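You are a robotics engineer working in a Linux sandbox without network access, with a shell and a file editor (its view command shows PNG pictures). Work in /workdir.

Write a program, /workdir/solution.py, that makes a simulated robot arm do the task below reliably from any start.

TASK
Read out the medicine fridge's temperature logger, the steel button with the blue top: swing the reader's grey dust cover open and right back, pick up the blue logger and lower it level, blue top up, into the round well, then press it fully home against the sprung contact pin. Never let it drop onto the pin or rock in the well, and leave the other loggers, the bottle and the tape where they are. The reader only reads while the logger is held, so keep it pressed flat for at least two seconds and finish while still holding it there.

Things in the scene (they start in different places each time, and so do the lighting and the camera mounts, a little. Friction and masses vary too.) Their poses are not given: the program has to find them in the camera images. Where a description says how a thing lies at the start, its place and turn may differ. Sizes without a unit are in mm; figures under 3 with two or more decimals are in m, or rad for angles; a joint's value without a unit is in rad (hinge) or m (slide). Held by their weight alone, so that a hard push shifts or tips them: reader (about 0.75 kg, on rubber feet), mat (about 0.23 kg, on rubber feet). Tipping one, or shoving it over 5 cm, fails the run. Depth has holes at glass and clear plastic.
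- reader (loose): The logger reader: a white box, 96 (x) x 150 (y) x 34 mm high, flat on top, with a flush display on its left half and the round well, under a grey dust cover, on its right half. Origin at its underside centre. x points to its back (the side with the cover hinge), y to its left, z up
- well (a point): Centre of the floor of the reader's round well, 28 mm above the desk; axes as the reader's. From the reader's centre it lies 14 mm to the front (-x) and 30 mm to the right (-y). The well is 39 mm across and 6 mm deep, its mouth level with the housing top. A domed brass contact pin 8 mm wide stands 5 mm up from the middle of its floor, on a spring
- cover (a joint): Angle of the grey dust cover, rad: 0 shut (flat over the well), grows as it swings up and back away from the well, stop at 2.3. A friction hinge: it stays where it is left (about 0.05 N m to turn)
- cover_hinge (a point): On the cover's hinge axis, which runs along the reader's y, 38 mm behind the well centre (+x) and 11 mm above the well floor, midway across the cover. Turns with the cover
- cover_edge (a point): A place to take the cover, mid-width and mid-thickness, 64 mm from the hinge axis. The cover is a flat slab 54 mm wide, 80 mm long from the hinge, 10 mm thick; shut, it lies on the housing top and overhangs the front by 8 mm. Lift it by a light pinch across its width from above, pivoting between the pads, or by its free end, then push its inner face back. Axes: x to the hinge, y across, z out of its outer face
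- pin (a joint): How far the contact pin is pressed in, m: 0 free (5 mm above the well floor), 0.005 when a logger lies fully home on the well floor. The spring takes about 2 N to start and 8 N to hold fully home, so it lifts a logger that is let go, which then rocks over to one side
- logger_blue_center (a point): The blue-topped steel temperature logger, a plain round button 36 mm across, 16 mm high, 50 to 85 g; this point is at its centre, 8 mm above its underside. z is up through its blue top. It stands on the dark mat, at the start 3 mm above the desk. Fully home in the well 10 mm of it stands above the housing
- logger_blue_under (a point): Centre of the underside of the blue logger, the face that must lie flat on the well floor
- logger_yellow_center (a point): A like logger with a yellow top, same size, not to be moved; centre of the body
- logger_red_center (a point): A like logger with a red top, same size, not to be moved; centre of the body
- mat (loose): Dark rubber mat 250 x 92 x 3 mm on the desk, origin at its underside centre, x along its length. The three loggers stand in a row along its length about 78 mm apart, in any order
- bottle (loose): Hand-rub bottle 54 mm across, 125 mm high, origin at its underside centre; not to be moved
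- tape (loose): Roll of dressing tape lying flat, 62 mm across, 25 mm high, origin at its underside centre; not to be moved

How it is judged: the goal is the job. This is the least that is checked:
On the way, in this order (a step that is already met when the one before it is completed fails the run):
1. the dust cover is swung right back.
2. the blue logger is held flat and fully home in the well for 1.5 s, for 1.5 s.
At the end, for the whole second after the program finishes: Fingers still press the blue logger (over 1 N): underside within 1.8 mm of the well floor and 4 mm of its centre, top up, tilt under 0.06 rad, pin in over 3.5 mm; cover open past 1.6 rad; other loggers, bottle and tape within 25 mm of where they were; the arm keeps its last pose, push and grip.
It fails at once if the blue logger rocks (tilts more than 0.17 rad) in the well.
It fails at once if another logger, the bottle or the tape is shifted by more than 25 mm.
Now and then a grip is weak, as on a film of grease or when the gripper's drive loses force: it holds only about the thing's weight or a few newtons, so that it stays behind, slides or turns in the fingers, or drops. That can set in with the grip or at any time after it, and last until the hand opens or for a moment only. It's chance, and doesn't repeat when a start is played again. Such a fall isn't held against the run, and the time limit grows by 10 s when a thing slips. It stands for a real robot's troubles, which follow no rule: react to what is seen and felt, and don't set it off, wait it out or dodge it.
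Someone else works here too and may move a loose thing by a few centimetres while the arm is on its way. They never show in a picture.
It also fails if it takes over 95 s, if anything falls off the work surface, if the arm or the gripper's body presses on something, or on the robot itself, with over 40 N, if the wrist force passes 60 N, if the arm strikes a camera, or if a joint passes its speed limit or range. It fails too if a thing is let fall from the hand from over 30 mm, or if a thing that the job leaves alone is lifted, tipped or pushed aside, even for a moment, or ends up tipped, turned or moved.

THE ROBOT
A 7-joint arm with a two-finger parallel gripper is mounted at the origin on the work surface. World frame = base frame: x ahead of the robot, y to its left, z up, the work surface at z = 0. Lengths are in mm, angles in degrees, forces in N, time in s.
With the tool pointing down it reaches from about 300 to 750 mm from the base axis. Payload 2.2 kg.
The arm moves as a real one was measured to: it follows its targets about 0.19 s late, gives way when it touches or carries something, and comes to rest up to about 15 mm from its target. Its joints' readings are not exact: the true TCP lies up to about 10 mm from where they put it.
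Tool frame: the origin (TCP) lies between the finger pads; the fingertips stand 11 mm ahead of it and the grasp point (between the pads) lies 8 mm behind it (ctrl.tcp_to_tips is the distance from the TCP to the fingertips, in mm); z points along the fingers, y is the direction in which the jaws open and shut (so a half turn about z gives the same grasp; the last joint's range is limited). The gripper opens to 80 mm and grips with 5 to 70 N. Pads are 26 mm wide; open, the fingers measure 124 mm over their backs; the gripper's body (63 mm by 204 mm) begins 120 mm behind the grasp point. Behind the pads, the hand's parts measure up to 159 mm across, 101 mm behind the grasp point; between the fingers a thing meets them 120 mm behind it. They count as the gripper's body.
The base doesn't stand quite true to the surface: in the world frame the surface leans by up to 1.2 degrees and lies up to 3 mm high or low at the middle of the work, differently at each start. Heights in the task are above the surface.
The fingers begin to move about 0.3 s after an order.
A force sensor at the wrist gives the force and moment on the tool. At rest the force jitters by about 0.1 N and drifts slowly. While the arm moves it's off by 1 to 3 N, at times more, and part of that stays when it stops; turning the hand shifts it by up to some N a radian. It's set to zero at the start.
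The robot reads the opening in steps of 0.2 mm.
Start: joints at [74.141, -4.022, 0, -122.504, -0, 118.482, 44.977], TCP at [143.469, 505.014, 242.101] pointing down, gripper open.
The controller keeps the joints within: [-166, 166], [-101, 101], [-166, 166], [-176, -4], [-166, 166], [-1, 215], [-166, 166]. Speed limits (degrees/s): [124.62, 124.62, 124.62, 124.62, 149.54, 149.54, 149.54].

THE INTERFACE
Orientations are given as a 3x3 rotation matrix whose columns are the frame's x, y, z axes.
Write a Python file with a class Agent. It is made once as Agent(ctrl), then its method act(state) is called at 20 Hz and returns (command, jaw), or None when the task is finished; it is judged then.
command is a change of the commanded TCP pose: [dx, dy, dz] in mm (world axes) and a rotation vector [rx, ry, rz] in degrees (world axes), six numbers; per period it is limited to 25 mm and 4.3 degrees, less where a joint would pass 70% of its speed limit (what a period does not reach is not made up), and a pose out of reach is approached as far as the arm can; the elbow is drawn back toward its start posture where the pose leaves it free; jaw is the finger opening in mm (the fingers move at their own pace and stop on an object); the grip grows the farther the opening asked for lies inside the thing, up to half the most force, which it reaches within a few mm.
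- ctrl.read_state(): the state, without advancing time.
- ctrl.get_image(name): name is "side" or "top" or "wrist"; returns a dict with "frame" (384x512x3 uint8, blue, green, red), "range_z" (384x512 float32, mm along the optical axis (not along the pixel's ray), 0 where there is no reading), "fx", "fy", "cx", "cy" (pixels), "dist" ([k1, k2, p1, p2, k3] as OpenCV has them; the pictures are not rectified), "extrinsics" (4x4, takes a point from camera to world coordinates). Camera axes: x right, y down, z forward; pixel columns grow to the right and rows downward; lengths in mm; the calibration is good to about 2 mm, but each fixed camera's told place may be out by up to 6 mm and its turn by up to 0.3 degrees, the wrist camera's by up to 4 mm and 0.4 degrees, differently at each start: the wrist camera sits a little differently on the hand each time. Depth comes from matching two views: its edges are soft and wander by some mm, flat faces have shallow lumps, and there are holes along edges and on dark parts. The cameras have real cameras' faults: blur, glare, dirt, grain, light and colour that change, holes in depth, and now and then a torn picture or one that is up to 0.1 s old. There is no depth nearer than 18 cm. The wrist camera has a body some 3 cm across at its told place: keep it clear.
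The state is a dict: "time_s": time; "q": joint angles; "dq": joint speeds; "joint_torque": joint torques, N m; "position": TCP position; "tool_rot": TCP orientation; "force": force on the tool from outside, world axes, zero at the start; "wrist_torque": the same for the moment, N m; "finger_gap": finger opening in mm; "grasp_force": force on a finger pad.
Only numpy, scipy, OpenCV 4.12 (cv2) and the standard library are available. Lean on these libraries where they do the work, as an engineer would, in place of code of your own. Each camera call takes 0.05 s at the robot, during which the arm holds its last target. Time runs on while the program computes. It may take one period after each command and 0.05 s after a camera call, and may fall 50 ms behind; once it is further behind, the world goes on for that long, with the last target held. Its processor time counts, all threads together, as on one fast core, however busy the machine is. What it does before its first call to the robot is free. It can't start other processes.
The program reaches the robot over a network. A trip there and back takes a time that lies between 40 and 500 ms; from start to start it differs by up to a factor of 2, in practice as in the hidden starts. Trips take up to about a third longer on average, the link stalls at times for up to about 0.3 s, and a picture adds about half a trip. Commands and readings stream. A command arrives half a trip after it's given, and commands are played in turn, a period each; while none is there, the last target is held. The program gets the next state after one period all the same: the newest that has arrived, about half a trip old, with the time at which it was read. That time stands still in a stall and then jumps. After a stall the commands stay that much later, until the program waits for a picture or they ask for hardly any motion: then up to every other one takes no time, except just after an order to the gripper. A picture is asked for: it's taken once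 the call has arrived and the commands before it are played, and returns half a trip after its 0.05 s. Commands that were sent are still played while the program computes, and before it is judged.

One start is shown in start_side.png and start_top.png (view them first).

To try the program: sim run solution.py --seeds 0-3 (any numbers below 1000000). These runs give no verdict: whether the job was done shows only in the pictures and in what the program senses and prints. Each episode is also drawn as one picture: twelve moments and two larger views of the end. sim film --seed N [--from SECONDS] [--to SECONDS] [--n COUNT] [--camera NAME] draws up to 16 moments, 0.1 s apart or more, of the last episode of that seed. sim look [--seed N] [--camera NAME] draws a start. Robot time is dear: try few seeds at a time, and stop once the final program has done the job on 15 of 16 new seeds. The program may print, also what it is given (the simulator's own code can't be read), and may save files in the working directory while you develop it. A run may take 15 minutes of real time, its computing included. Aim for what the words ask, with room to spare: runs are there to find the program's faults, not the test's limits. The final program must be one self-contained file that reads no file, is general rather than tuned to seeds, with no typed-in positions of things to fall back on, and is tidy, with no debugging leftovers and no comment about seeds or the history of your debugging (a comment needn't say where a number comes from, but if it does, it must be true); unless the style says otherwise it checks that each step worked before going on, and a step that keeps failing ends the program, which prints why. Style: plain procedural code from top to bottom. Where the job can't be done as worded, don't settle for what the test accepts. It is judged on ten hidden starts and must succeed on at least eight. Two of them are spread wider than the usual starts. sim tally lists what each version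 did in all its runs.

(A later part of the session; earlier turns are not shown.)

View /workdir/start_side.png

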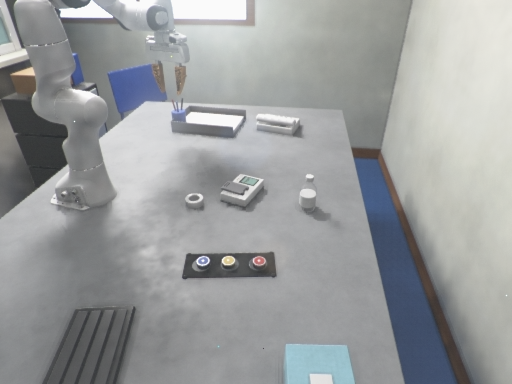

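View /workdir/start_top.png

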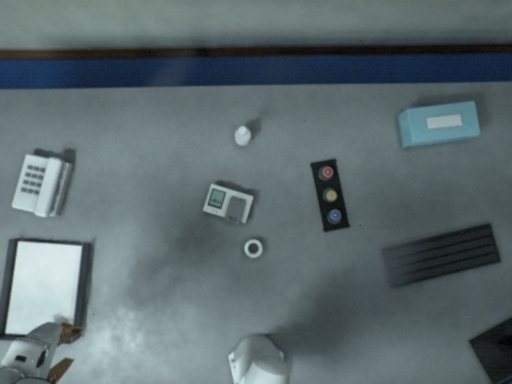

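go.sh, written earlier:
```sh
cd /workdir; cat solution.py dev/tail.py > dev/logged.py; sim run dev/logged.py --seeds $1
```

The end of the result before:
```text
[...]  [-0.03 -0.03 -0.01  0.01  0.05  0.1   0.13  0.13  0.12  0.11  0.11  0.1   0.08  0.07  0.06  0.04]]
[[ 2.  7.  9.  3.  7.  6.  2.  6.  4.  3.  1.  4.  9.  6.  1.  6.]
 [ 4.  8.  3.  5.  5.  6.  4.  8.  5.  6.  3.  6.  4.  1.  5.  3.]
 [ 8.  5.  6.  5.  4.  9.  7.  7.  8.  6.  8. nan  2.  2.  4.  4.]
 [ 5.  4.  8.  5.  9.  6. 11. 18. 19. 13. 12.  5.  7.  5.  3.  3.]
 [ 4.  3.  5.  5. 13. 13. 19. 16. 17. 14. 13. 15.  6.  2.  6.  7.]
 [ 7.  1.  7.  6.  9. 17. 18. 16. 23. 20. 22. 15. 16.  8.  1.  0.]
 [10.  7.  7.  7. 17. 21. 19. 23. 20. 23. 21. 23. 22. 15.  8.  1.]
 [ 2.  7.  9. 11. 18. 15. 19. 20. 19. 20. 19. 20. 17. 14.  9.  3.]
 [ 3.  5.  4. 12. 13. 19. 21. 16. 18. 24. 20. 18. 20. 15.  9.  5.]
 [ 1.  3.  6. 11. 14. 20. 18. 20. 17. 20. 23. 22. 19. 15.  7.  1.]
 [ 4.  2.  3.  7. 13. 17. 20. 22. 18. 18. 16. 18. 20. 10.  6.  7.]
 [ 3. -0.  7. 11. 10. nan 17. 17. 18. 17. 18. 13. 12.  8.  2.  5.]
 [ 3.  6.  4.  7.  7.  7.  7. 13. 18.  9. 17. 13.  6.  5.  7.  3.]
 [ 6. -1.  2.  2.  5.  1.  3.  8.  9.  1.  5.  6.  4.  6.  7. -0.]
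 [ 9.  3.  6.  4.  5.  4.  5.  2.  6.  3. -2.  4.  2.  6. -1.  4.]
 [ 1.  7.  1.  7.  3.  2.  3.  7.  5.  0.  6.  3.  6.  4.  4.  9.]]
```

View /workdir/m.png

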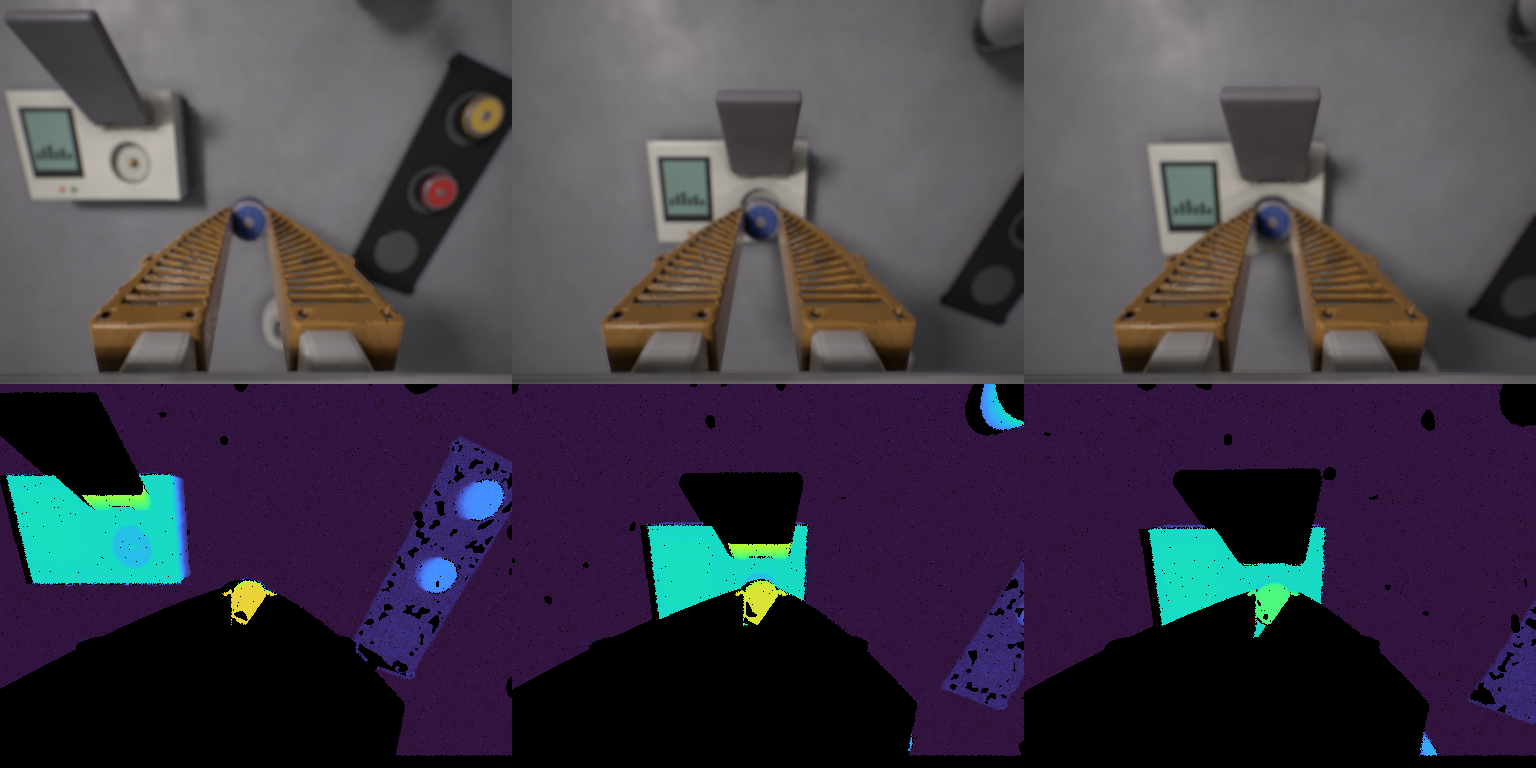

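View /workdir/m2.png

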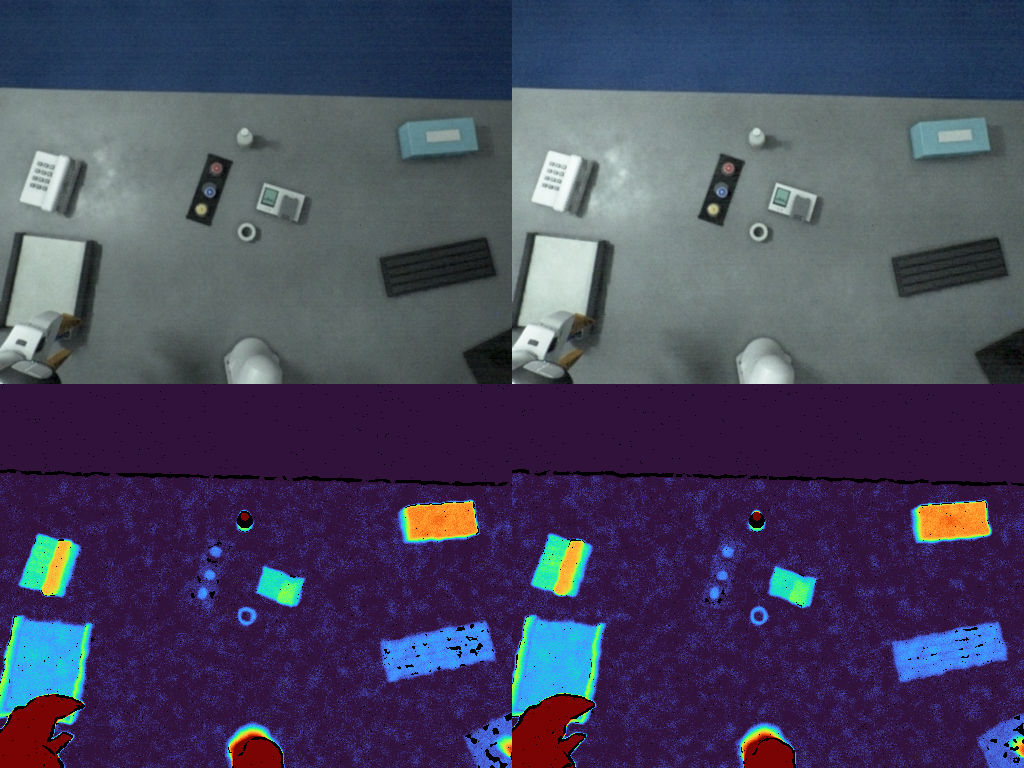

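```bash
cd /workdir; cat > dev/ed.py <<'EOF'
s=open('/workdir/solution.py').read()
def cut(a,b,new):
    global s
    i=s.index(a);j=s.index(b,i);s=s[:i]+new+s[j:]
def rep(a,b):
    global s
    assert s.count(a)==1,(a,s.count(a));s=s.replace(a,b)
def save(): open('/workdir/solution.py','w').write(s)
EOF
PYTHONPATH=dev python3 - <<'EOF'
from ed import *
cut("def find_reader(view","    local = to_local(reader, view.points[np.abs",'''def fit_reader(view, guess):
    """Frame of the reader's top face, fitted to the edges of the housing and the display; None if they are not there."""
    reader = make_frame(point_at_height(view, guess[:2, 3], HOUSING_HEIGHT), view.normal, yaw_of(guess))
''')
cut("    agree = clear &","def find_cover_angle",'''    agree = (clear & (np.abs(lever @ shift - offset) < 1.0))[:len(display)]
    sides = [agree[display[:, axis] == sign].mean() for axis in (3, 4) for sign in (-1, 1)]
    return reader if sorted(sides)[1] > 0.5 else None


def find_reader(view, near):
    """Fit the reader where it was; if it has been moved, search round about first."""
    reader = fit_reader(view, near)
    if reader is None:
        guess = find_reader_roughly(view, near[:3, 3], 180)
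        reader = None if guess is None else fit_reader(view, guess)
    return reader


''')
rep("score < 0.25","score < 0.2")
cut("    count, labels, stats","def tall_things",'''    blueness[view.height < 9] = 0
    reach = np.hypot(view.points[..., 0], view.points[..., 1])
    peaks = cv2.blur(blueness, (3, 3)) * ((250 < reach) & (reach < 800) & (view.height < 175))
    for _ in range(8):
        peak = np.unravel_index(peaks.argmax(), peaks.shape)
        if peaks[peak] < 0.1:
            return None
        labels = cv2.connectedComponents(np.uint8(blueness > 0.45 * peaks[peak]))[1]
        peaks[peak] = 0
        if labels[peak] == 0:
            continue
        hull = cv2.convexHull(cv2.findNonZero(np.uint8(labels == labels[peak])))
        disc = cv2.fillConvexPoly(np.zeros(labels.shape, np.uint8), hull, 1) > 0
        peaks[disc] = 0
        measured = disc & np.isfinite(view.height)
        if measured.sum() < max(12, 0.2 * disc.sum()):
            continue
        level = np.median(view.height[measured])
        eye, rays = view.camera[:3, 3], view.rays[disc]
        spots = eye + rays * ((view.desk + level - eye @ view.normal) / (rays @ view.normal))[:, None]
        top = spots.mean(axis=0)
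        across = 4 * np.sqrt(np.abs(np.linalg.eigvalsh(np.cov(spots[:, :2].T))))
        view.dbg = (peaks.max(), blueness[peak], across)  # DEV
        if 18 < across[0] and across[1] < 46:
            face = view.points[measured & (np.abs(view.height - level) < 6)] - top
            slope = np.linalg.lstsq(np.column_stack([face[:, :2], np.ones(len(face))]), face[:, 2], rcond=None)[0]
            normal = np.array([-slope[0], -slope[1], 1.0])
            return SimpleNamespace(top=top, normal=normal / np.linalg.norm(normal))
    return None


''')
rep("(colour[..., 0] + 0.1)","(colour[..., 0] + 0.15)")
rep("& (nearby[:, 2] < top[2] + 75)]","& (nearby[:, 2] < ceiling)]")
rep('''    nearby = view.points[view.height > top''','''    ceiling = min(top[2] + 75, view.camera[2, 3] - 194)    # keeps the fingertips themselves out
    nearby = view.points[view.height > top''')
save()
EOF
cat > dev/off3.py <<'EOF'
import sys,pickle,glob,time;sys.path.insert(0,'/workdir')
from solution import *
np.set_printoptions(precision=2,suppress=True,linewidth=200)
for fn in sys.argv[1:]:
    log,imgs=pickle.load(open(fn,'rb'));print(fn);r=None
    for k,(n,im,st) in enumerate(imgs):
        if k==0: continue
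        v=make_view(im);l=find_logger(v);o=[k,n]
        if n=='top': r=find_reader_roughly(v,np.array([450.,0]),450);q=r
        else:
            q=find_reader(v,r);g=find_reader_roughly(v,r[:3,3],180);g=None if g is None else fit_reader(v,g)
            o+=['rough:',None if g is None else 'ok' if q is None else np.abs(g-q)[:3,3].max().round(2)]
        if q is not None: r=q;o+=[to_world(q,WELL),round(np.degrees(yaw_of(q)),1)]
        if l: o+=['L',l.top,(l.top-st['position'])@st['tool_rot'],l.normal-v.normal,np.hstack(v.dbg)]
        print(*o)
EOF
python3 dev/off3.py $(ls data/r_* | tail -3)
```

```text
data/r_17992247787.pkl
1 top [536.81 131.3   31.33] 16.0
2 top [535.11 131.02  31.36] 20.0
3 wrist rough: 0.19 [540.47 121.44  40.16] 18.8
4 wrist rough: 0.03 [539.62 121.81  39.77] 18.8
5 wrist rough: 0.08 [539.55 121.52  39.96] 18.3
6 wrist rough: 0.02 [537.34 121.05  38.96] 18.6 L [501.39 -11.8   25.65] [  1.01  13.33 124.62] [-0.01 -0.01  0.  ] [ 0.16  0.39 29.8  30.89]
7 wrist rough: 0.0 [537.01 121.6   38.55] 18.9 L [501.22 -11.21  25.39] [ 0.59 -1.28 34.7 ] [ 0. -0. -0.] [ 0.18  0.4  29.26 29.45]
8 wrist rough: None L [500.58  -8.57  25.28] [ 0.05 -3.06  2.55] [ 0. -0. -0.] [ 0.16  0.39 28.95 29.17]
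9 wrist rough: 0.05 [539.67 122.18  39.78] 18.6 L [539.91 122.2   68.46] [-0.05 -3.01  2.51] [-0.   -0.02 -0.  ] [ 0.16  0.37 28.33 28.67]
10 wrist rough: 0.02 [538.85 122.29  39.23] 18.5 L [538.4  121.52  49.54] [ 0.08 -2.64  2.24] [-0.   -0.01  0.  ] [ 0.16  0.38 28.65 28.8 ]
data/r_17992249472.pkl
1 top [ 524.27 -116.97   30.78] -16.0 L [581.44 157.45  15.31] [-212.51  516.28  226.13] [-0.08  0.05 -0.  ] [ 0.17  0.26 37.09 43.63]
2 top [ 522.59 -115.4    30.74] -20.0 L [583.05 159.27  18.64] [-210.33  517.33  222.79] [-0.    0.02  0.  ] [ 0.17  0.25 37.72 38.88]
3 top [ 524.27 -116.98   30.71] -16.0 L [582.42 157.73  16.62] [-211.98  517.15  224.81] [-0.01  0.06 -0.  ] [ 0.18  0.25 34.12 41.84]
4 top [ 522.59 -115.4    30.87] -20.0 L [582.17 157.26  17.14] [-212.51  517.03  224.29] [ 0.04 -0.04 -0.  ] [ 0.15  0.27 37.74 38.66]
5 top [ 522.59 -115.4    30.84] -20.0 L [582.75 157.66  16.96] [-211.96  517.48  224.47] [ 0.04  0.1  -0.  ] [ 0.17  0.27 39.11 39.4 ]
data/r_17992249768.pkl
1 top [594.13 169.1   36.84] 4.0 L [ 483.01 -106.25   14.63] [-493.05  493.65  227.59] [-0.06  0.02 -0.  ] [ 0.17  0.24 36.83 41.9 ]
2 top [592.   170.    37.09] -0.0 L [ 483.58 -109.14   18.27] [-495.68  494.99  223.94] [-0.03 -0.1  -0.01] [ 0.17  0.23 39.4  43.52]
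3 wrist rough: None L [ 494.04 -104.33   21.19] [-118.15  269.59  135.6 ] [-0.    0.03 -0.  ] [ 0.18  0.41 32.88 44.2 ]
4 wrist rough: 0.0 [582.   191.95  40.03] 4.1 L [ 494.4  -101.79   20.89] [-83.23 286.04  60.92] [ 0.    0.07 -0.  ] [ 0.18  0.43 34.52 45.43]
5 wrist rough: 0.01 [581.97 190.6   40.08] 3.6 L [ 494.21 -103.87   21.48] [-107.83  288.85  137.33] [ 0.01  0.03 -0.  ] [ 0.17  0.41 33.65 42.94]
6 wrist rough: None L [ 486.79 -108.71   20.77] [ 13.73   0.96 145.13] [-0.01 -0.03 -0.  ] [ 0.16  0.35 28.95 30.28]
7 wrist rough: None L [ 487.08 -107.93   20.64] [-0.54 -2.48 42.07] [ 0.01 -0.01  0.  ] [ 0.15  0.35 28.9  29.53]
8 wrist rough: 0.03 [579.8  191.17  39.07] 3.8 L [544.21  72.95  71.48] [ 0.34 -0.27  1.27] [-0.01  0.   -0.  ] [ 0.15  0.35 28.1  29.12]
9 wrist rough: 0.05 [582.53 191.33  40.02] 4.0 L [580.61 190.16  69.77] [ 0.44 -0.44  1.22] [0. 0. 0.] [ 0.15  0.35 28.23 29.49]
10 wrist rough: None L [581.91 191.04  49.87] [ 0.27 -0.19  1.08] [-0.01 -0.01 -0.  ] [ 0.16  0.36 28.24 29.48]
11 wrist rough: None L [581.96 191.09  49.85] [ 0.33 -0.23  1.11] [0.01 0.01 0.  ] [ 0.16  0.36 28.33 29.22]
12 wrist rough: None L [581.96 191.03  49.87] [ 0.32 -0.17  1.08] [ 0.01 -0.01  0.  ] [ 0.16  0.36 28.28 29.37]
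13 wrist rough: None L [581.93 191.02  49.83] [ 0.3  -0.16  1.13] [-0.01 -0.   -0.  ] [ 0.16  0.36 28.25 29.35]
```

```bash
cd /workdir; PYTHONPATH=dev python3 - <<'EOF'
from ed import *
rep("    return reader if sorted(sides)","    view.fit = (reader, spots, darker, offset - lever @ shift, clear, sides, strength)  # DEV\n    return reader if sorted(sides)")
rep("across[1] < 46:","across[1] < LOGGER_WIDTH + 7 * pixel:")
rep("        view.dbg =","        pixel = np.linalg.norm(top - eye) / view.matrix[0, 0]\n        view.dbg =")
save()
EOF
cat > dev/edges.py <<'EOF'
import sys,pickle,glob,time;sys.path.insert(0,'/workdir')
from solution import *
np.set_printoptions(precision=2,suppress=True,linewidth=200)
out=[]
for a in sys.argv[1:]:
    fn,ks=a.split(':');log,imgs=pickle.load(open(fn,'rb'));ks=list(map(int,ks.split(',')))
    r=find_reader_roughly(make_view(imgs[1][1]),np.array([450.,0]),450)
    for k in range(2,max(ks)+1):
        if imgs[k][0]!='wrist': continue
        v=make_view(imgs[k][1]);q=find_reader(v,r)
        if k in ks and q is None: fit_reader(v,r)
        if q is not None: r=q
        if k not in ks or not hasattr(v,'fit'): continue
        R,spots,darker,res,clear,sides,st=v.fit;nd=len(outline_points(DISPLAY,-1));isd=np.arange(len(spots))<nd
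        print(k,q is not None,np.array(sides),[np.array([np.median(np.r_[res[m&clear&(darker[:,ax]==sg)],0]) for ax in(0,1) for sg in(-1,1)]) for m in(isd,~isd)])
        X,Y=np.meshgrid(np.arange(60,-60,-1/3),np.arange(85,-85,-1/3),indexing='ij');C=to_local(v.camera,to_world(R,np.dstack([X,Y,0*X])))@v.matrix.T
        im=cv2.remap(v.image,np.float32(C[...,:2]/C[...,2:]),None,cv2.INTER_CUBIC)
        for p,c,e in zip(spots+darker*res[:,None],clear,res): cv2.circle(im,(int((85-p[1])*3),int((60-p[0])*3)),1,(0,255,0) if c and abs(e)<1 else (0,0,255),-1)
        cv2.circle(im,(int(115*3),int(74*3)),int(19.5*3),(0,255,255),1)
        out.append(im)
while len(out)%3: out.append(out[0]*0)
cv2.imwrite('m.png',np.vstack([np.hstack(out[i:i+3]) for i in range(0,len(out),3)]))
EOF
python3 dev/edges.py data/r_17992249768.pkl:3,4,5,8,9,10 data/r_17992247787.pkl:5,9,10;python3 dev/off3.py data/r_17992247787.pkl | head -3
```

View /workdir/m.png

```text
3 False [0.46 0.   1.   1.  ] [array([ 0.98, -1.76,  0.03, -0.1 ]), array([-0.03,  0.06,  0.37,  0.45])]
4 True [1. 0. 1. 1.] [array([ 0.57, -1.32,  0.66,  0.12]), array([-0.92,  0.05,  0.74,  0.35])]
5 True [1.   0.15 1.   1.  ] [array([ 0.  , -1.06,  0.08, -0.02]), array([0.15, 0.81, 0.5 , 0.61])]
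8 True [1. 1. 1. 1.] [array([ 0.41, -0.91,  0.23,  0.  ]), array([-0.05,  0.21,  1.01,  0.51])]
9 True [0.92 0.   1.   1.  ] [array([ 0.86, -1.49,  0.58,  0.05]), array([-0.65,  0.13,  0.72,  0.29])]
10 False [0.08 0.08 0.29 1.  ] [array([ 1.13, -1.45,  1.04, -0.01]), array([-0.14,  0.19,  0.17,  0.32])]
5 True [1. 0. 1. 1.] [array([ 0.02, -1.27, -0.02, -0.23]), array([0.  , 0.24, 0.22, 0.46])]
9 True [1. 0. 1. 1.] [array([ 0.17, -1.55,  0.3 , -0.25]), array([-0.17,  0.21, -0.26,  0.25])]
10 True [1. 0. 1. 1.] [array([ 0.1 , -1.48,  0.49, -0.42]), array([ 0.01,  0.33, -0.2 ,  0.31])]
data/r_17992247787.pkl
1 top [536.81 131.3   31.33] 16.0 L [499.45   1.51  12.81] [-384.91  480.02  229.1 ] [ 0.06  0.02 -0.  ] [ 0.05  0.24 41.73 46.27]
2 top [535.11 131.02  31.36] 20.0 L [499.84  -0.36  13.29] [-386.61  480.91  228.63] [ 0.01 -0.01 -0.  ] [ 0.06  0.24 41.09 46.35]
```

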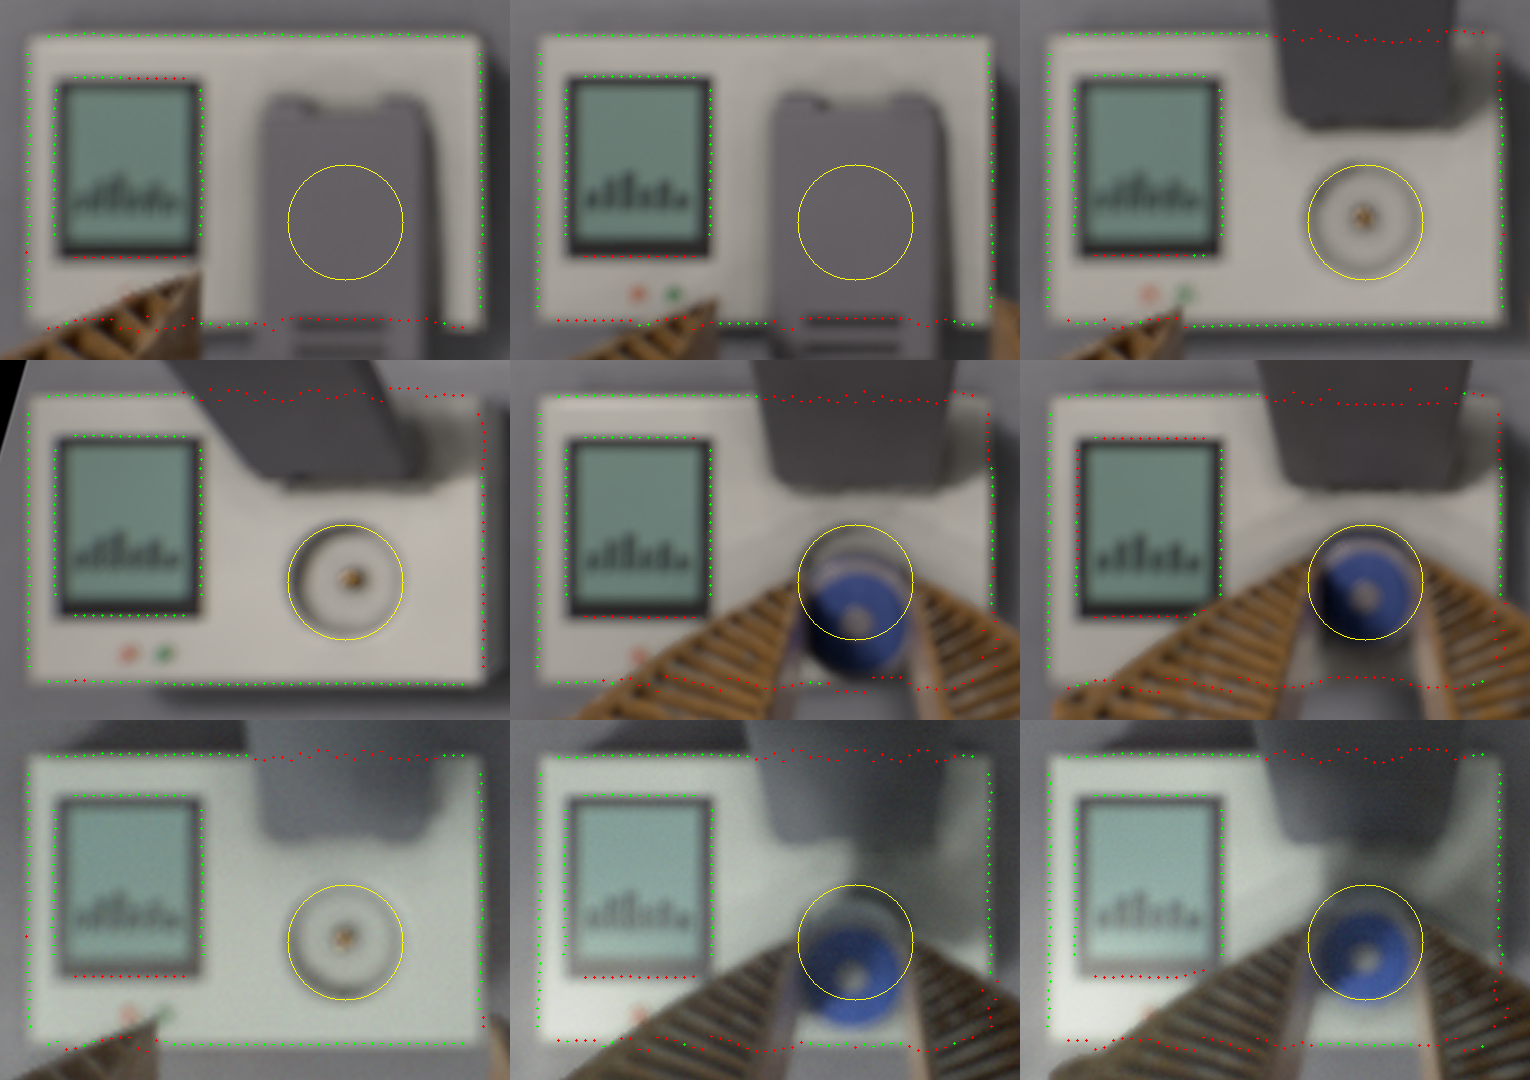

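```bash
cd /workdir; PYTHONPATH=dev python3 - <<'EOF'
from ed import *
rep("(-24.2, 35.0, 18.0, 67.0)","(-25.5, 34.5, 17.9, 66.5)")
rep("np.abs(lever @ shift - offset) < 1.0","np.abs(lever @ shift - offset) < 1.4")
rep("for reach in (8.0, 4.0, 2.5)","for reach in (8.0, 4.0, 3.0)")
cut("def hold_home","def back_off",'''def keep_pressing(arm, normal, seconds):
    """Regulate the pressing force and ease off sideways loads, watching that nothing gives way."""
    start = arm.state
    while arm.state["time_s"] < start["time_s"] + seconds:
        yield from feel(arm)
        load = force(arm, 3) - arm.unloaded
        arm.push += 0.8 * PERIOD * (PRESS_FORCE - load @ normal)
        arm.trim[:2] += 1.0 * PERIOD * load[:2]
        if load @ normal < PRESS_FORCE - 5 or abs((arm.state["position"] - start["position"]) @ normal) > 1.2:
            raise GripFault("it gives way while pressed")


def hold_home(arm, reader, grip_depth):
    """Keep the logger pressed home; halfway through, check that it lies flat on the well floor."""
    normal = reader[:3, 2]
    arm.trimming[:] = 0
    yield from keep_pressing(arm, normal, HOLD_TIME / 2)
    reader, logger, _ = look_at_held_logger(arm, reader, grip_depth)
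    place = to_local(reader, logger.top) - WELL - UP * (LOGGER_HEIGHT - WELL_DEPTH)
    if place[2] > 1.2:
        raise GripFault(f"it stands {place[2]:.1f} mm short of the well floor")
    yield from keep_pressing(arm, normal, HOLD_TIME / 2)
    print(f"logger held home for {HOLD_TIME:.0f} s: {(force(arm) - arm.unloaded) @ normal:.0f} N, "
          f"{np.linalg.norm(place[:2]):.1f} mm off centre, {place[2]:+.1f} mm from the floor, "
          f"tilt {np.linalg.norm(np.cross(logger.normal, normal)):.3f} rad")


''')
rep("HOLD_TIME = 2.5","HOLD_TIME = 3.0")
rep("if _ % 4 == 0 and actual[2] < 1.5:","if _ % 8 == 0 and -6 < actual[2] < 1:")
save()
EOF
python3 dev/edges.py data/r_17992249768.pkl:3,4,5,8,9,10 data/r_17992247787.pkl:5,9,10; sh dev/go.sh 4-7
```

```text
3 True [1. 1. 1. 1.] [array([ 0.4 , -0.53, -0.25, -0.06]), array([-0.1 ,  0.22,  0.5 ,  0.38])]
4 True [1. 1. 1. 1.] [array([ 0.1 , -0.16,  0.29,  0.21]), array([-1.03,  0.03,  0.85,  0.21])]
5 True [1. 1. 1. 1.] [array([-0.06, -0.19, -0.19, -0.06]), array([0.26, 0.43, 0.62, 0.38])]
8 True [1. 1. 1. 1.] [array([ 0.14,  0.1 ,  0.02, -0.06]), array([-0.  , -0.02,  1.31,  0.21])]
9 True [1. 1. 1. 1.] [array([ 0.24, -0.25,  0.16,  0.09]), array([-0.63,  0.14,  0.86,  0.22])]
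10 True [1.   0.92 1.   1.  ] [array([ 0.52, -0.14,  0.63,  0.11]), array([-0.21,  0.23,  0.2 ,  0.25])]
5 True [1. 1. 1. 1.] [array([-0.34, -1.03, -0.29, -0.4 ]), array([0.13, 0.11, 0.28, 0.29])]
9 True [1. 1. 1. 1.] [array([-0.14, -0.81, -0.12, -0.31]), array([-0.13,  0.04, -0.14,  0.02])]
10 True [1.   0.69 1.   1.  ] [array([-0.07, -1.25,  0.13, -0.38]), array([ 0.05,  0.03, -0.2 ,  0.12])]
seed 4: ran (56.25 s, 0.25 s of it while the program computed)
  peaks (forces smoothed over 0.04 s; joint_speed as a share of its limit): {'wrist_N': 14.92, 'joint_speed': 0.29}
  printed:
      6.0 cover at 0.12 rad
      8.4   cover 0.12722472299479864 [0.18 0.83 0.05]
     19.0 swing 2.490763877284291 2.3879238578400734 1.2744162877237026 0.24482084259743442
     22.7 cover at 2.32 rad
     26.4   found [ 5.53 -6.43 14.66]
     28.4   logger [659.64 162.99  23.21] [-0.5   1.11 -0.12] 0.0
     35.4   grip 8.341884196981114 12.557099633846573 31.008 35.00011280179024
     35.4   carry [-21.62 412.11  -2.86] True [np.int64(8), np.int64(0)]
     44.6   held [-0.02 -0.41 22.68] -0.10228824681700299 0.009328837378430717 [-1.26 -0.56 -0.28]
     49.0    [-0.54  0.25  0.75] [ 0.29 -0.4   0.06]
     49.4    [-0.55  0.17 -1.07] [ 0.03 -0.1   1.42]
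     49.8    [-0.7   0.19 -2.49] [ 0.26 -0.03  3.12]
     50.2    [-0.83  0.22 -4.35] [ 0.44 -0.31  4.97]
     53.3   held [ 0.03 -0.35 22.42] -0.3635132053301069 0.007558417402197797 [-0.4   0.41 -0.42]
     54.8 logger held home for 3 s: 15 N, 0.4 mm off centre, +0.2 mm from the floor, tilt 0.004 rad
     54.9 /workdir/data/r_17992250983.pkl
seed 5: ran (53.13 s, 0.18 s of it while the program computed)
  peaks (forces smoothed over 0.04 s; joint_speed as a share of its limit): {'wrist_N': 14.53, 'joint_speed': 0.25}
  printed:
      4.5 cover at 0.17 rad
      7.1   cover 0.1714676453845859 [-0.82  1.29  0.18]
     18.1 swing 2.5709217353599914 2.4814738330351744 4.162710783412002 3.038935287367771
     22.3 cover at 2.31 rad
     25.4   found [ 8.44 -6.57  1.69]
     27.8   logger [587.26 -82.89  19.95] [-0.12  0.46  0.31] 0.0
     35.2   grip 8.766270037657927 13.97150898272064 31.008 35.00000596046448
     35.2   carry [ 183.33 -265.92  -10.28] False [np.int64(3), np.int64(0)]
     43.0   held [-0.91 -0.25 21.85] 0.05506693990278144 0.010816915916129804 [ 1.77 -0.37  0.72]
     46.0    [ 0.15 -0.    0.59] [0.08 0.1  0.24]
     46.4    [ 0.12 -0.05 -1.16] [ 0.24 -0.5   1.74]
     46.8    [-0.03 -0.09 -2.66] [0.68 0.04 3.19]
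     47.2    [-0.15 -0.13 -4.58] [0.53 0.3  5.22]
     50.1   held [-0.85 -0.26 21.65] -0.14907415976930416 0.009811878535385385 [-1.23  0.52 -0.27]
     51.6 logger held home for 3 s: 15 N, 1.1 mm off centre, +0.1 mm from the floor, tilt 0.006 rad
     51.7 /workdir/data/r_17992250947.pkl
seed 6: ran (57.32 s, 0.18 s of it while the program computed)
  peaks (forces smoothed over 0.04 s; joint_speed as a share of its limit): {'wrist_N': 14.77, 'joint_speed': 0.36}
  printed:
      6.1 cover at 0.14 rad
      8.7   cover 0.1428692278494303 [-0.07  0.86 -0.15]
     19.7 swing 2.5175853243021806 2.4194678803235528 2.246185342114961 1.0738136302252401
     23.9 cover at 2.31 rad
     28.1   found [ 9.42 -3.13 13.19]
     30.1   logger [587.19 291.29  30.85] [ 0.21  0.47 -0.28] 0.0
     37.7   grip 8.725202360723303 18.679887355433756 31.008 35.000193268060684
     37.7   carry [-84.24 502.64  -8.08] False [np.int64(2), np.int64(0)]
     46.2   held [-1.18  0.45 17.  ] -0.048369538282332813 0.012938241491136347 [-1.29 -1.61 -0.17]
     50.0    [ 0.19 -0.13 -0.4 ] [ 0.02 -0.02 -0.12]
     50.4    [ 0.28 -0.16 -1.14] [0.   0.16 1.82]
     50.8    [ 0.19 -0.12 -3.05] [ 0.31 -0.09  3.69]
     51.2    [ 0.12 -0.08 -4.9 ] [0.39 0.04 5.33]
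     54.4   held [-0.89  0.86 16.77] -0.2755121095950941 0.00255526185848521 [-1.18  0.44 -0.53]
     55.9 logger held home for 3 s: 15 N, 1.5 mm off centre, +0.3 mm from the floor, tilt 0.006 rad
     55.9 /workdir/data/r_17992250996.pkl
seed 7: ran (82.18 s, 0.33 s of it while the program computed)
  peaks (forces smoothed over 0.04 s; joint_speed as a share of its limit): {'wrist_N': 14.52, 'joint_speed': 0.37}
  printed:
      4.9 cover at 0.12 rad
      6.8   cover 0.11990106784763481 [-0.12  1.37  0.22]
     17.4 swing 2.47991120409637 2.2182636260911575 5.573873831266478 4.8812837871722365
     21.6 cover at 1.06 rad
     23.8   cover 1.0411309900485815 [-0.44 -1.46 -0.1 ]
     32.8 swing 2.4873843010830416 2.3960032036536667 2.161039802527841 1.1101463407624212
     36.9 cover at 2.31 rad
     46.0   found [ 323.45 -782.71  -52.07]
     55.0   logger [ 407.01 -148.19   20.14] [2.14 0.71 5.89] 0.0
     56.9   logger [ 407.27 -148.32   20.15] [ 0.25 -0.13  0.01] 0.0
     64.2   grip 8.421959647891311 16.09345160360681 31.008 34.99962240457535
     64.2   carry [-255.31 -277.46  -13.81] False [np.int64(0), np.int64(0)]
     71.5   held [ 0.41 -1.26 19.29] -0.040237428687943666 0.013822489446755442 [ 3.06 -1.3   1.76]
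     75.0    [ 0.14 -0.19 -0.55] [ 0.13 -0.14 -0.12]
     75.4    [ 0.08 -0.21 -1.49] [ 0.15 -0.26  2.24]
     75.8    [-0.02 -0.19 -3.48] [ 0.37 -0.31  4.31]
     76.2    [-0.11 -0.19 -5.37] [ 0.53 -0.45  6.19]
     79.2   held [ 0.43 -1.35 18.98] -0.34393766293272643 0.0025239184653635 [-1.35  0.4  -0.49]
     80.7 logger held home for 3 s: 15 N, 1.1 mm off centre, +0.3 mm from the floor, tilt 0.004 rad
     80.8 /workdir/data/r_17992251155.pkl
seed 4 drawn, picture: /workdir/pics/film_11_4.png
seed 5 drawn, picture: /workdir/pics/film_11_5.png
seed 6 drawn, picture: /workdir/pics/film_11_6.png
seed 7 drawn, picture: /workdir/pics/film_11_7.png
4 run
```

```bash
cd /workdir; cat > dev/sw.py <<'EOF'
import sys,pickle,numpy as np
from plot import plot
P=[]
for fn in sys.argv[1:]:
    log,imgs=pickle.load(open(fn,'rb'))
    k=[i for i,l in enumerate(log) if 50<l[3]<55];a=k[0];b=a
    while b+1 in k: b+=1
    L=log[a-20:b+25];t=[l[0]['time_s'] for l in L];R=L[0][2]@np.diag([1,-1,-1]);F=np.array([l[0]['force'] for l in L]);F=(F-F[10:20].mean(0))@R
    P.append((fn+' F xyz, grasp',t,np.c_[F,[l[0]['grasp_force'] for l in L]],(-6,7)))
plot(P,'m.png',H=250)
EOF
python3 dev/sw.py data/r_17992251155.pkl data/r_17992250983.pkl data/r_17992250947.pkl data/r_17992250996.pkl data/r_17992249768.pkl; python3 dev/off3.py data/r_17992251155.pkl | head -4;python3 dev/im.py data/r_17992251155.pkl 2 4 5; sim film --seed 7 --from 9 --to 18 --n 12 --camera wrist
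```

View /workdir/m.png

View /workdir/m2.png

```text
data/r_17992251155.pkl
1 top [590.07  81.57  37.38] -12.0 L [ 83.21 630.41  72.55] [106.13 -92.23 167.99] [-0.59 -0.72 -0.7 ] [ 0.27  0.38 29.65 52.96]
2 top [590.07  81.57  37.52] -12.0 L [ 81.42 633.82  66.31] [108.94 -94.89 174.22] [-0.29 -0.41 -0.15] [ 0.27  0.4  28.34 54.04]
3 wrist rough: 0.04 [597.72  79.37  41.76] -10.1 L [ 414.59 -149.66   21.55] [-121.75  267.77  132.58] [ 0.04  0.03 -0.  ] [ 0.16  0.42 32.49 44.5 ]
[(0, 'wrist', 0.1), (1, 'top', 0.3), (2, 'top', 0.6), (3, 'wrist', 5.3), (4, 'wrist', 7.1), (5, 'wrist', 21.9), (6, 'wrist', 24.1), (7, 'wrist', 37.2), (8, 'wrist', 43.2), (9, 'wrist', 43.4), (10, 'wrist', 43.8), (11, 'wrist', 43.9), (12, 'wrist', 46.3), (13, 'wrist', 46.4), (14, 'wrist', 46.6), (15, 'wrist', 46.8), (16, 'top', 47.0), (17, 'wrist', 55.3), (18, 'wrist', 57.2), (19, 'wrist', 68.8), (20, 'wrist', 71.8), (21, 'wrist', 79.5)]
picture: /workdir/pics/part_0_7.png
```

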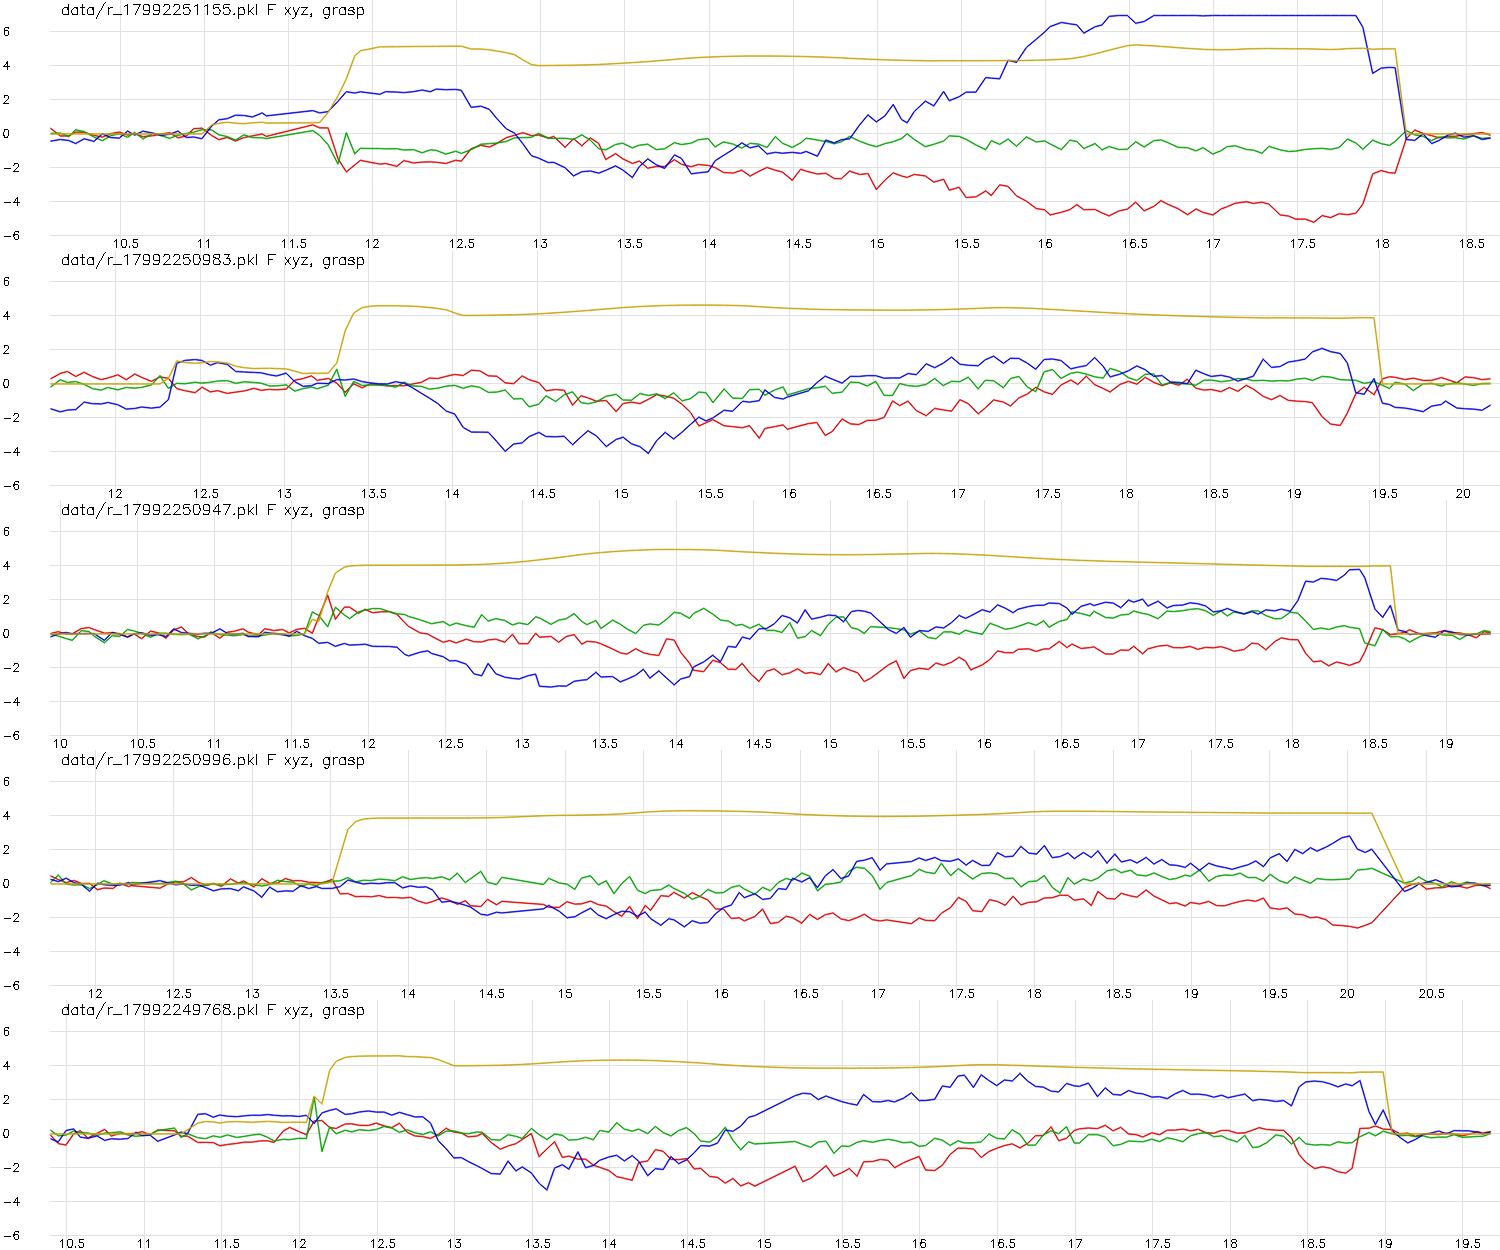

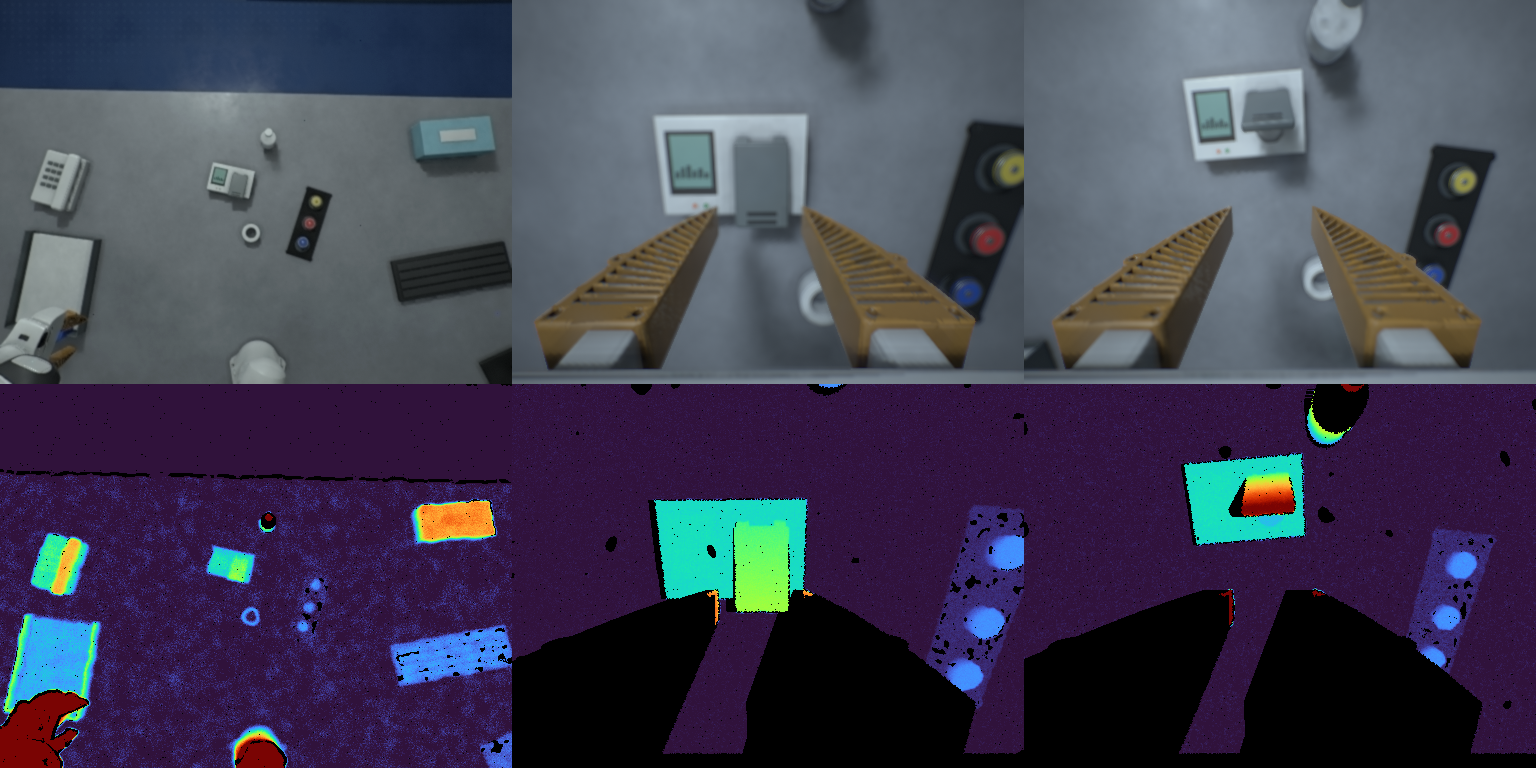

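View /workdir/pics/part_0_7.png

```bash
cd /workdir; python3 dev/off3.py data/r_17992251155.pkl data/r_17992250983.pkl data/r_17992250947.pkl data/r_17992250996.pkl | grep -E "^(data|[2-7] )" | cut -c1-150
```

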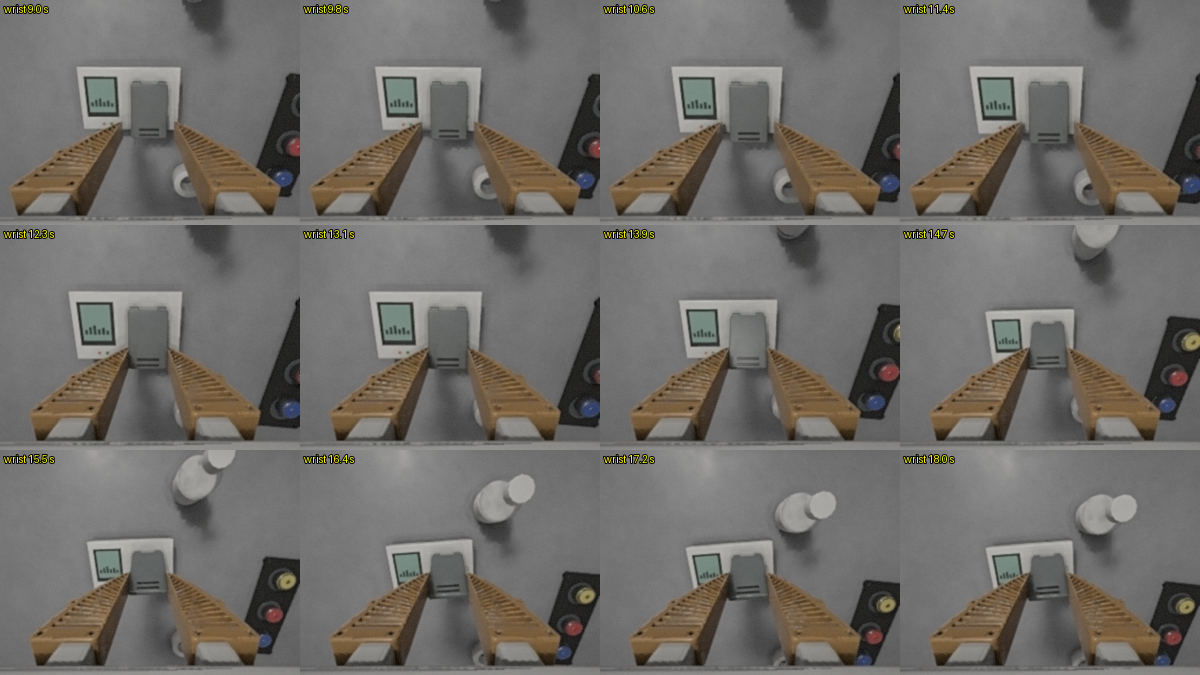

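```text
data/r_17992251155.pkl
2 top [590.07  81.57  37.52] -12.0 L [ 81.42 633.82  66.31] [108.94 -94.89 174.22] [-0.29 -0.41 -0.15] [ 0.27  0.4  28.34 54.04]
3 wrist rough: 0.04 [597.72  79.37  41.76] -10.1 L [ 414.59 -149.66   21.55] [-121.75  267.77  132.58] [ 0.04  0.03 -0.  ] [ 0.16  0.42 32.49 44.5 ]
4 wrist rough: 0.01 [597.57  80.7   41.93] -10.2 L [ 415.39 -148.03   21.7 ] [-112.86  258.57   62.09] [ 0.05  0.04 -0.  ] [ 0.16  0.43 34.15 45.54]
5 wrist rough: 0.0 [675.04  72.51  42.84] -5.7 L [ 418.07 -153.98   21.8 ] [-137.15  262.85  137.47] [ 0.07 -0.   -0.  ] [ 0.15  0.42 22.12 43.62]
6 wrist rough: 0.03 [675.43  70.75  43.23] -5.3
7 wrist rough: 0.09 [674.14  70.95  42.87] -6.2
data/r_17992250983.pkl
2 top [ 530.59 -255.4    32.13] -20.0 L [654.62 168.32   8.67] [-182.06  583.71  232.67] [ 0.   -0.02 -0.  ] [ 0.14  0.26 34.27 41.3 ]
3 wrist rough: 0.05 [ 539.42 -261.93   40.14] -16.1
4 wrist rough: 0.03 [ 539.6  -261.08   40.03] -15.9
5 wrist rough: 0.02 [ 538.22 -262.02   40.02] -16.9
6 wrist rough: 1.07 [ 547.04 -260.24   42.18] -17.5 L [660.15 161.88  23.33] [ 20.55  -3.69 143.32] [ 0.01  0.   -0.  ] [ 0.17  0.38 30.39 30.81]
7 wrist rough: None L [659.64 162.99  23.21] [-1.67 -3.1  36.43] [-0.01  0.   -0.  ] [ 0.16  0.37 29.31 30.09]
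data/r_17992250947.pkl
2 top [418.07 185.57  40.33] -12.0 L [578.93 -76.78  17.95] [-438.52  577.88  224.11] [ 0.08  0.08 -0.01] [ 0.1   0.27 38.46 43.42]
3 wrist rough: 0.07 [427.39 179.38  37.91] -7.9 L [586.66 -74.05  20.33] [206.87 223.72 139.55] [-0.03  0.08 -0.  ] [ 0.18  0.46 29.16 42.77]
4 wrist rough: 0.04 [426.57 180.76  37.95] -7.9
5 wrist rough: 0.03 [426.32 179.11  37.78] -8.4 L [590.9  -79.36  21.23] [200.18 234.89 137.52] [-0.02 -0.02 -0.  ] [ 0.4   0.46 31.06 33.57]
6 wrist rough: None L [587.37 -83.35  19.64] [ 21.99   7.32 145.73] [-0.01  0.   -0.  ] [ 0.18  0.43 31.8  32.92]
7 wrist rough: None L [587.26 -82.89  19.95] [-1.56  1.85 40.54] [-0.01  0.   -0.  ] [ 0.19  0.42 30.66 31.39]
data/r_17992250996.pkl
2 top [ 613.94 -240.95   34.77] -4.0 L [577.55 293.94  17.94] [-82.3  475.25 223.12] [ 0.02  0.02 -0.  ] [ 0.07  0.28 42.6  46.95]
3 wrist rough: 0.04 [ 615.86 -244.82   43.59] -4.4
4 wrist rough: 0.04 [ 615.77 -244.14   43.39] -4.7
5 wrist rough: 0.02 [ 615.64 -245.12   43.38] -4.5
6 wrist rough: None L [586.98 290.81  31.13] [ 25.    -3.41 139.78] [-0.    0.01 -0.  ] [ 0.13  0.33 29.47 30.78]
7 wrist rough: None L [587.19 291.29  30.85] [-1.21 -2.22 32.77] [ 0.01 -0.01 -0.  ] [ 0.15  0.34 27.32 27.7 ]
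```

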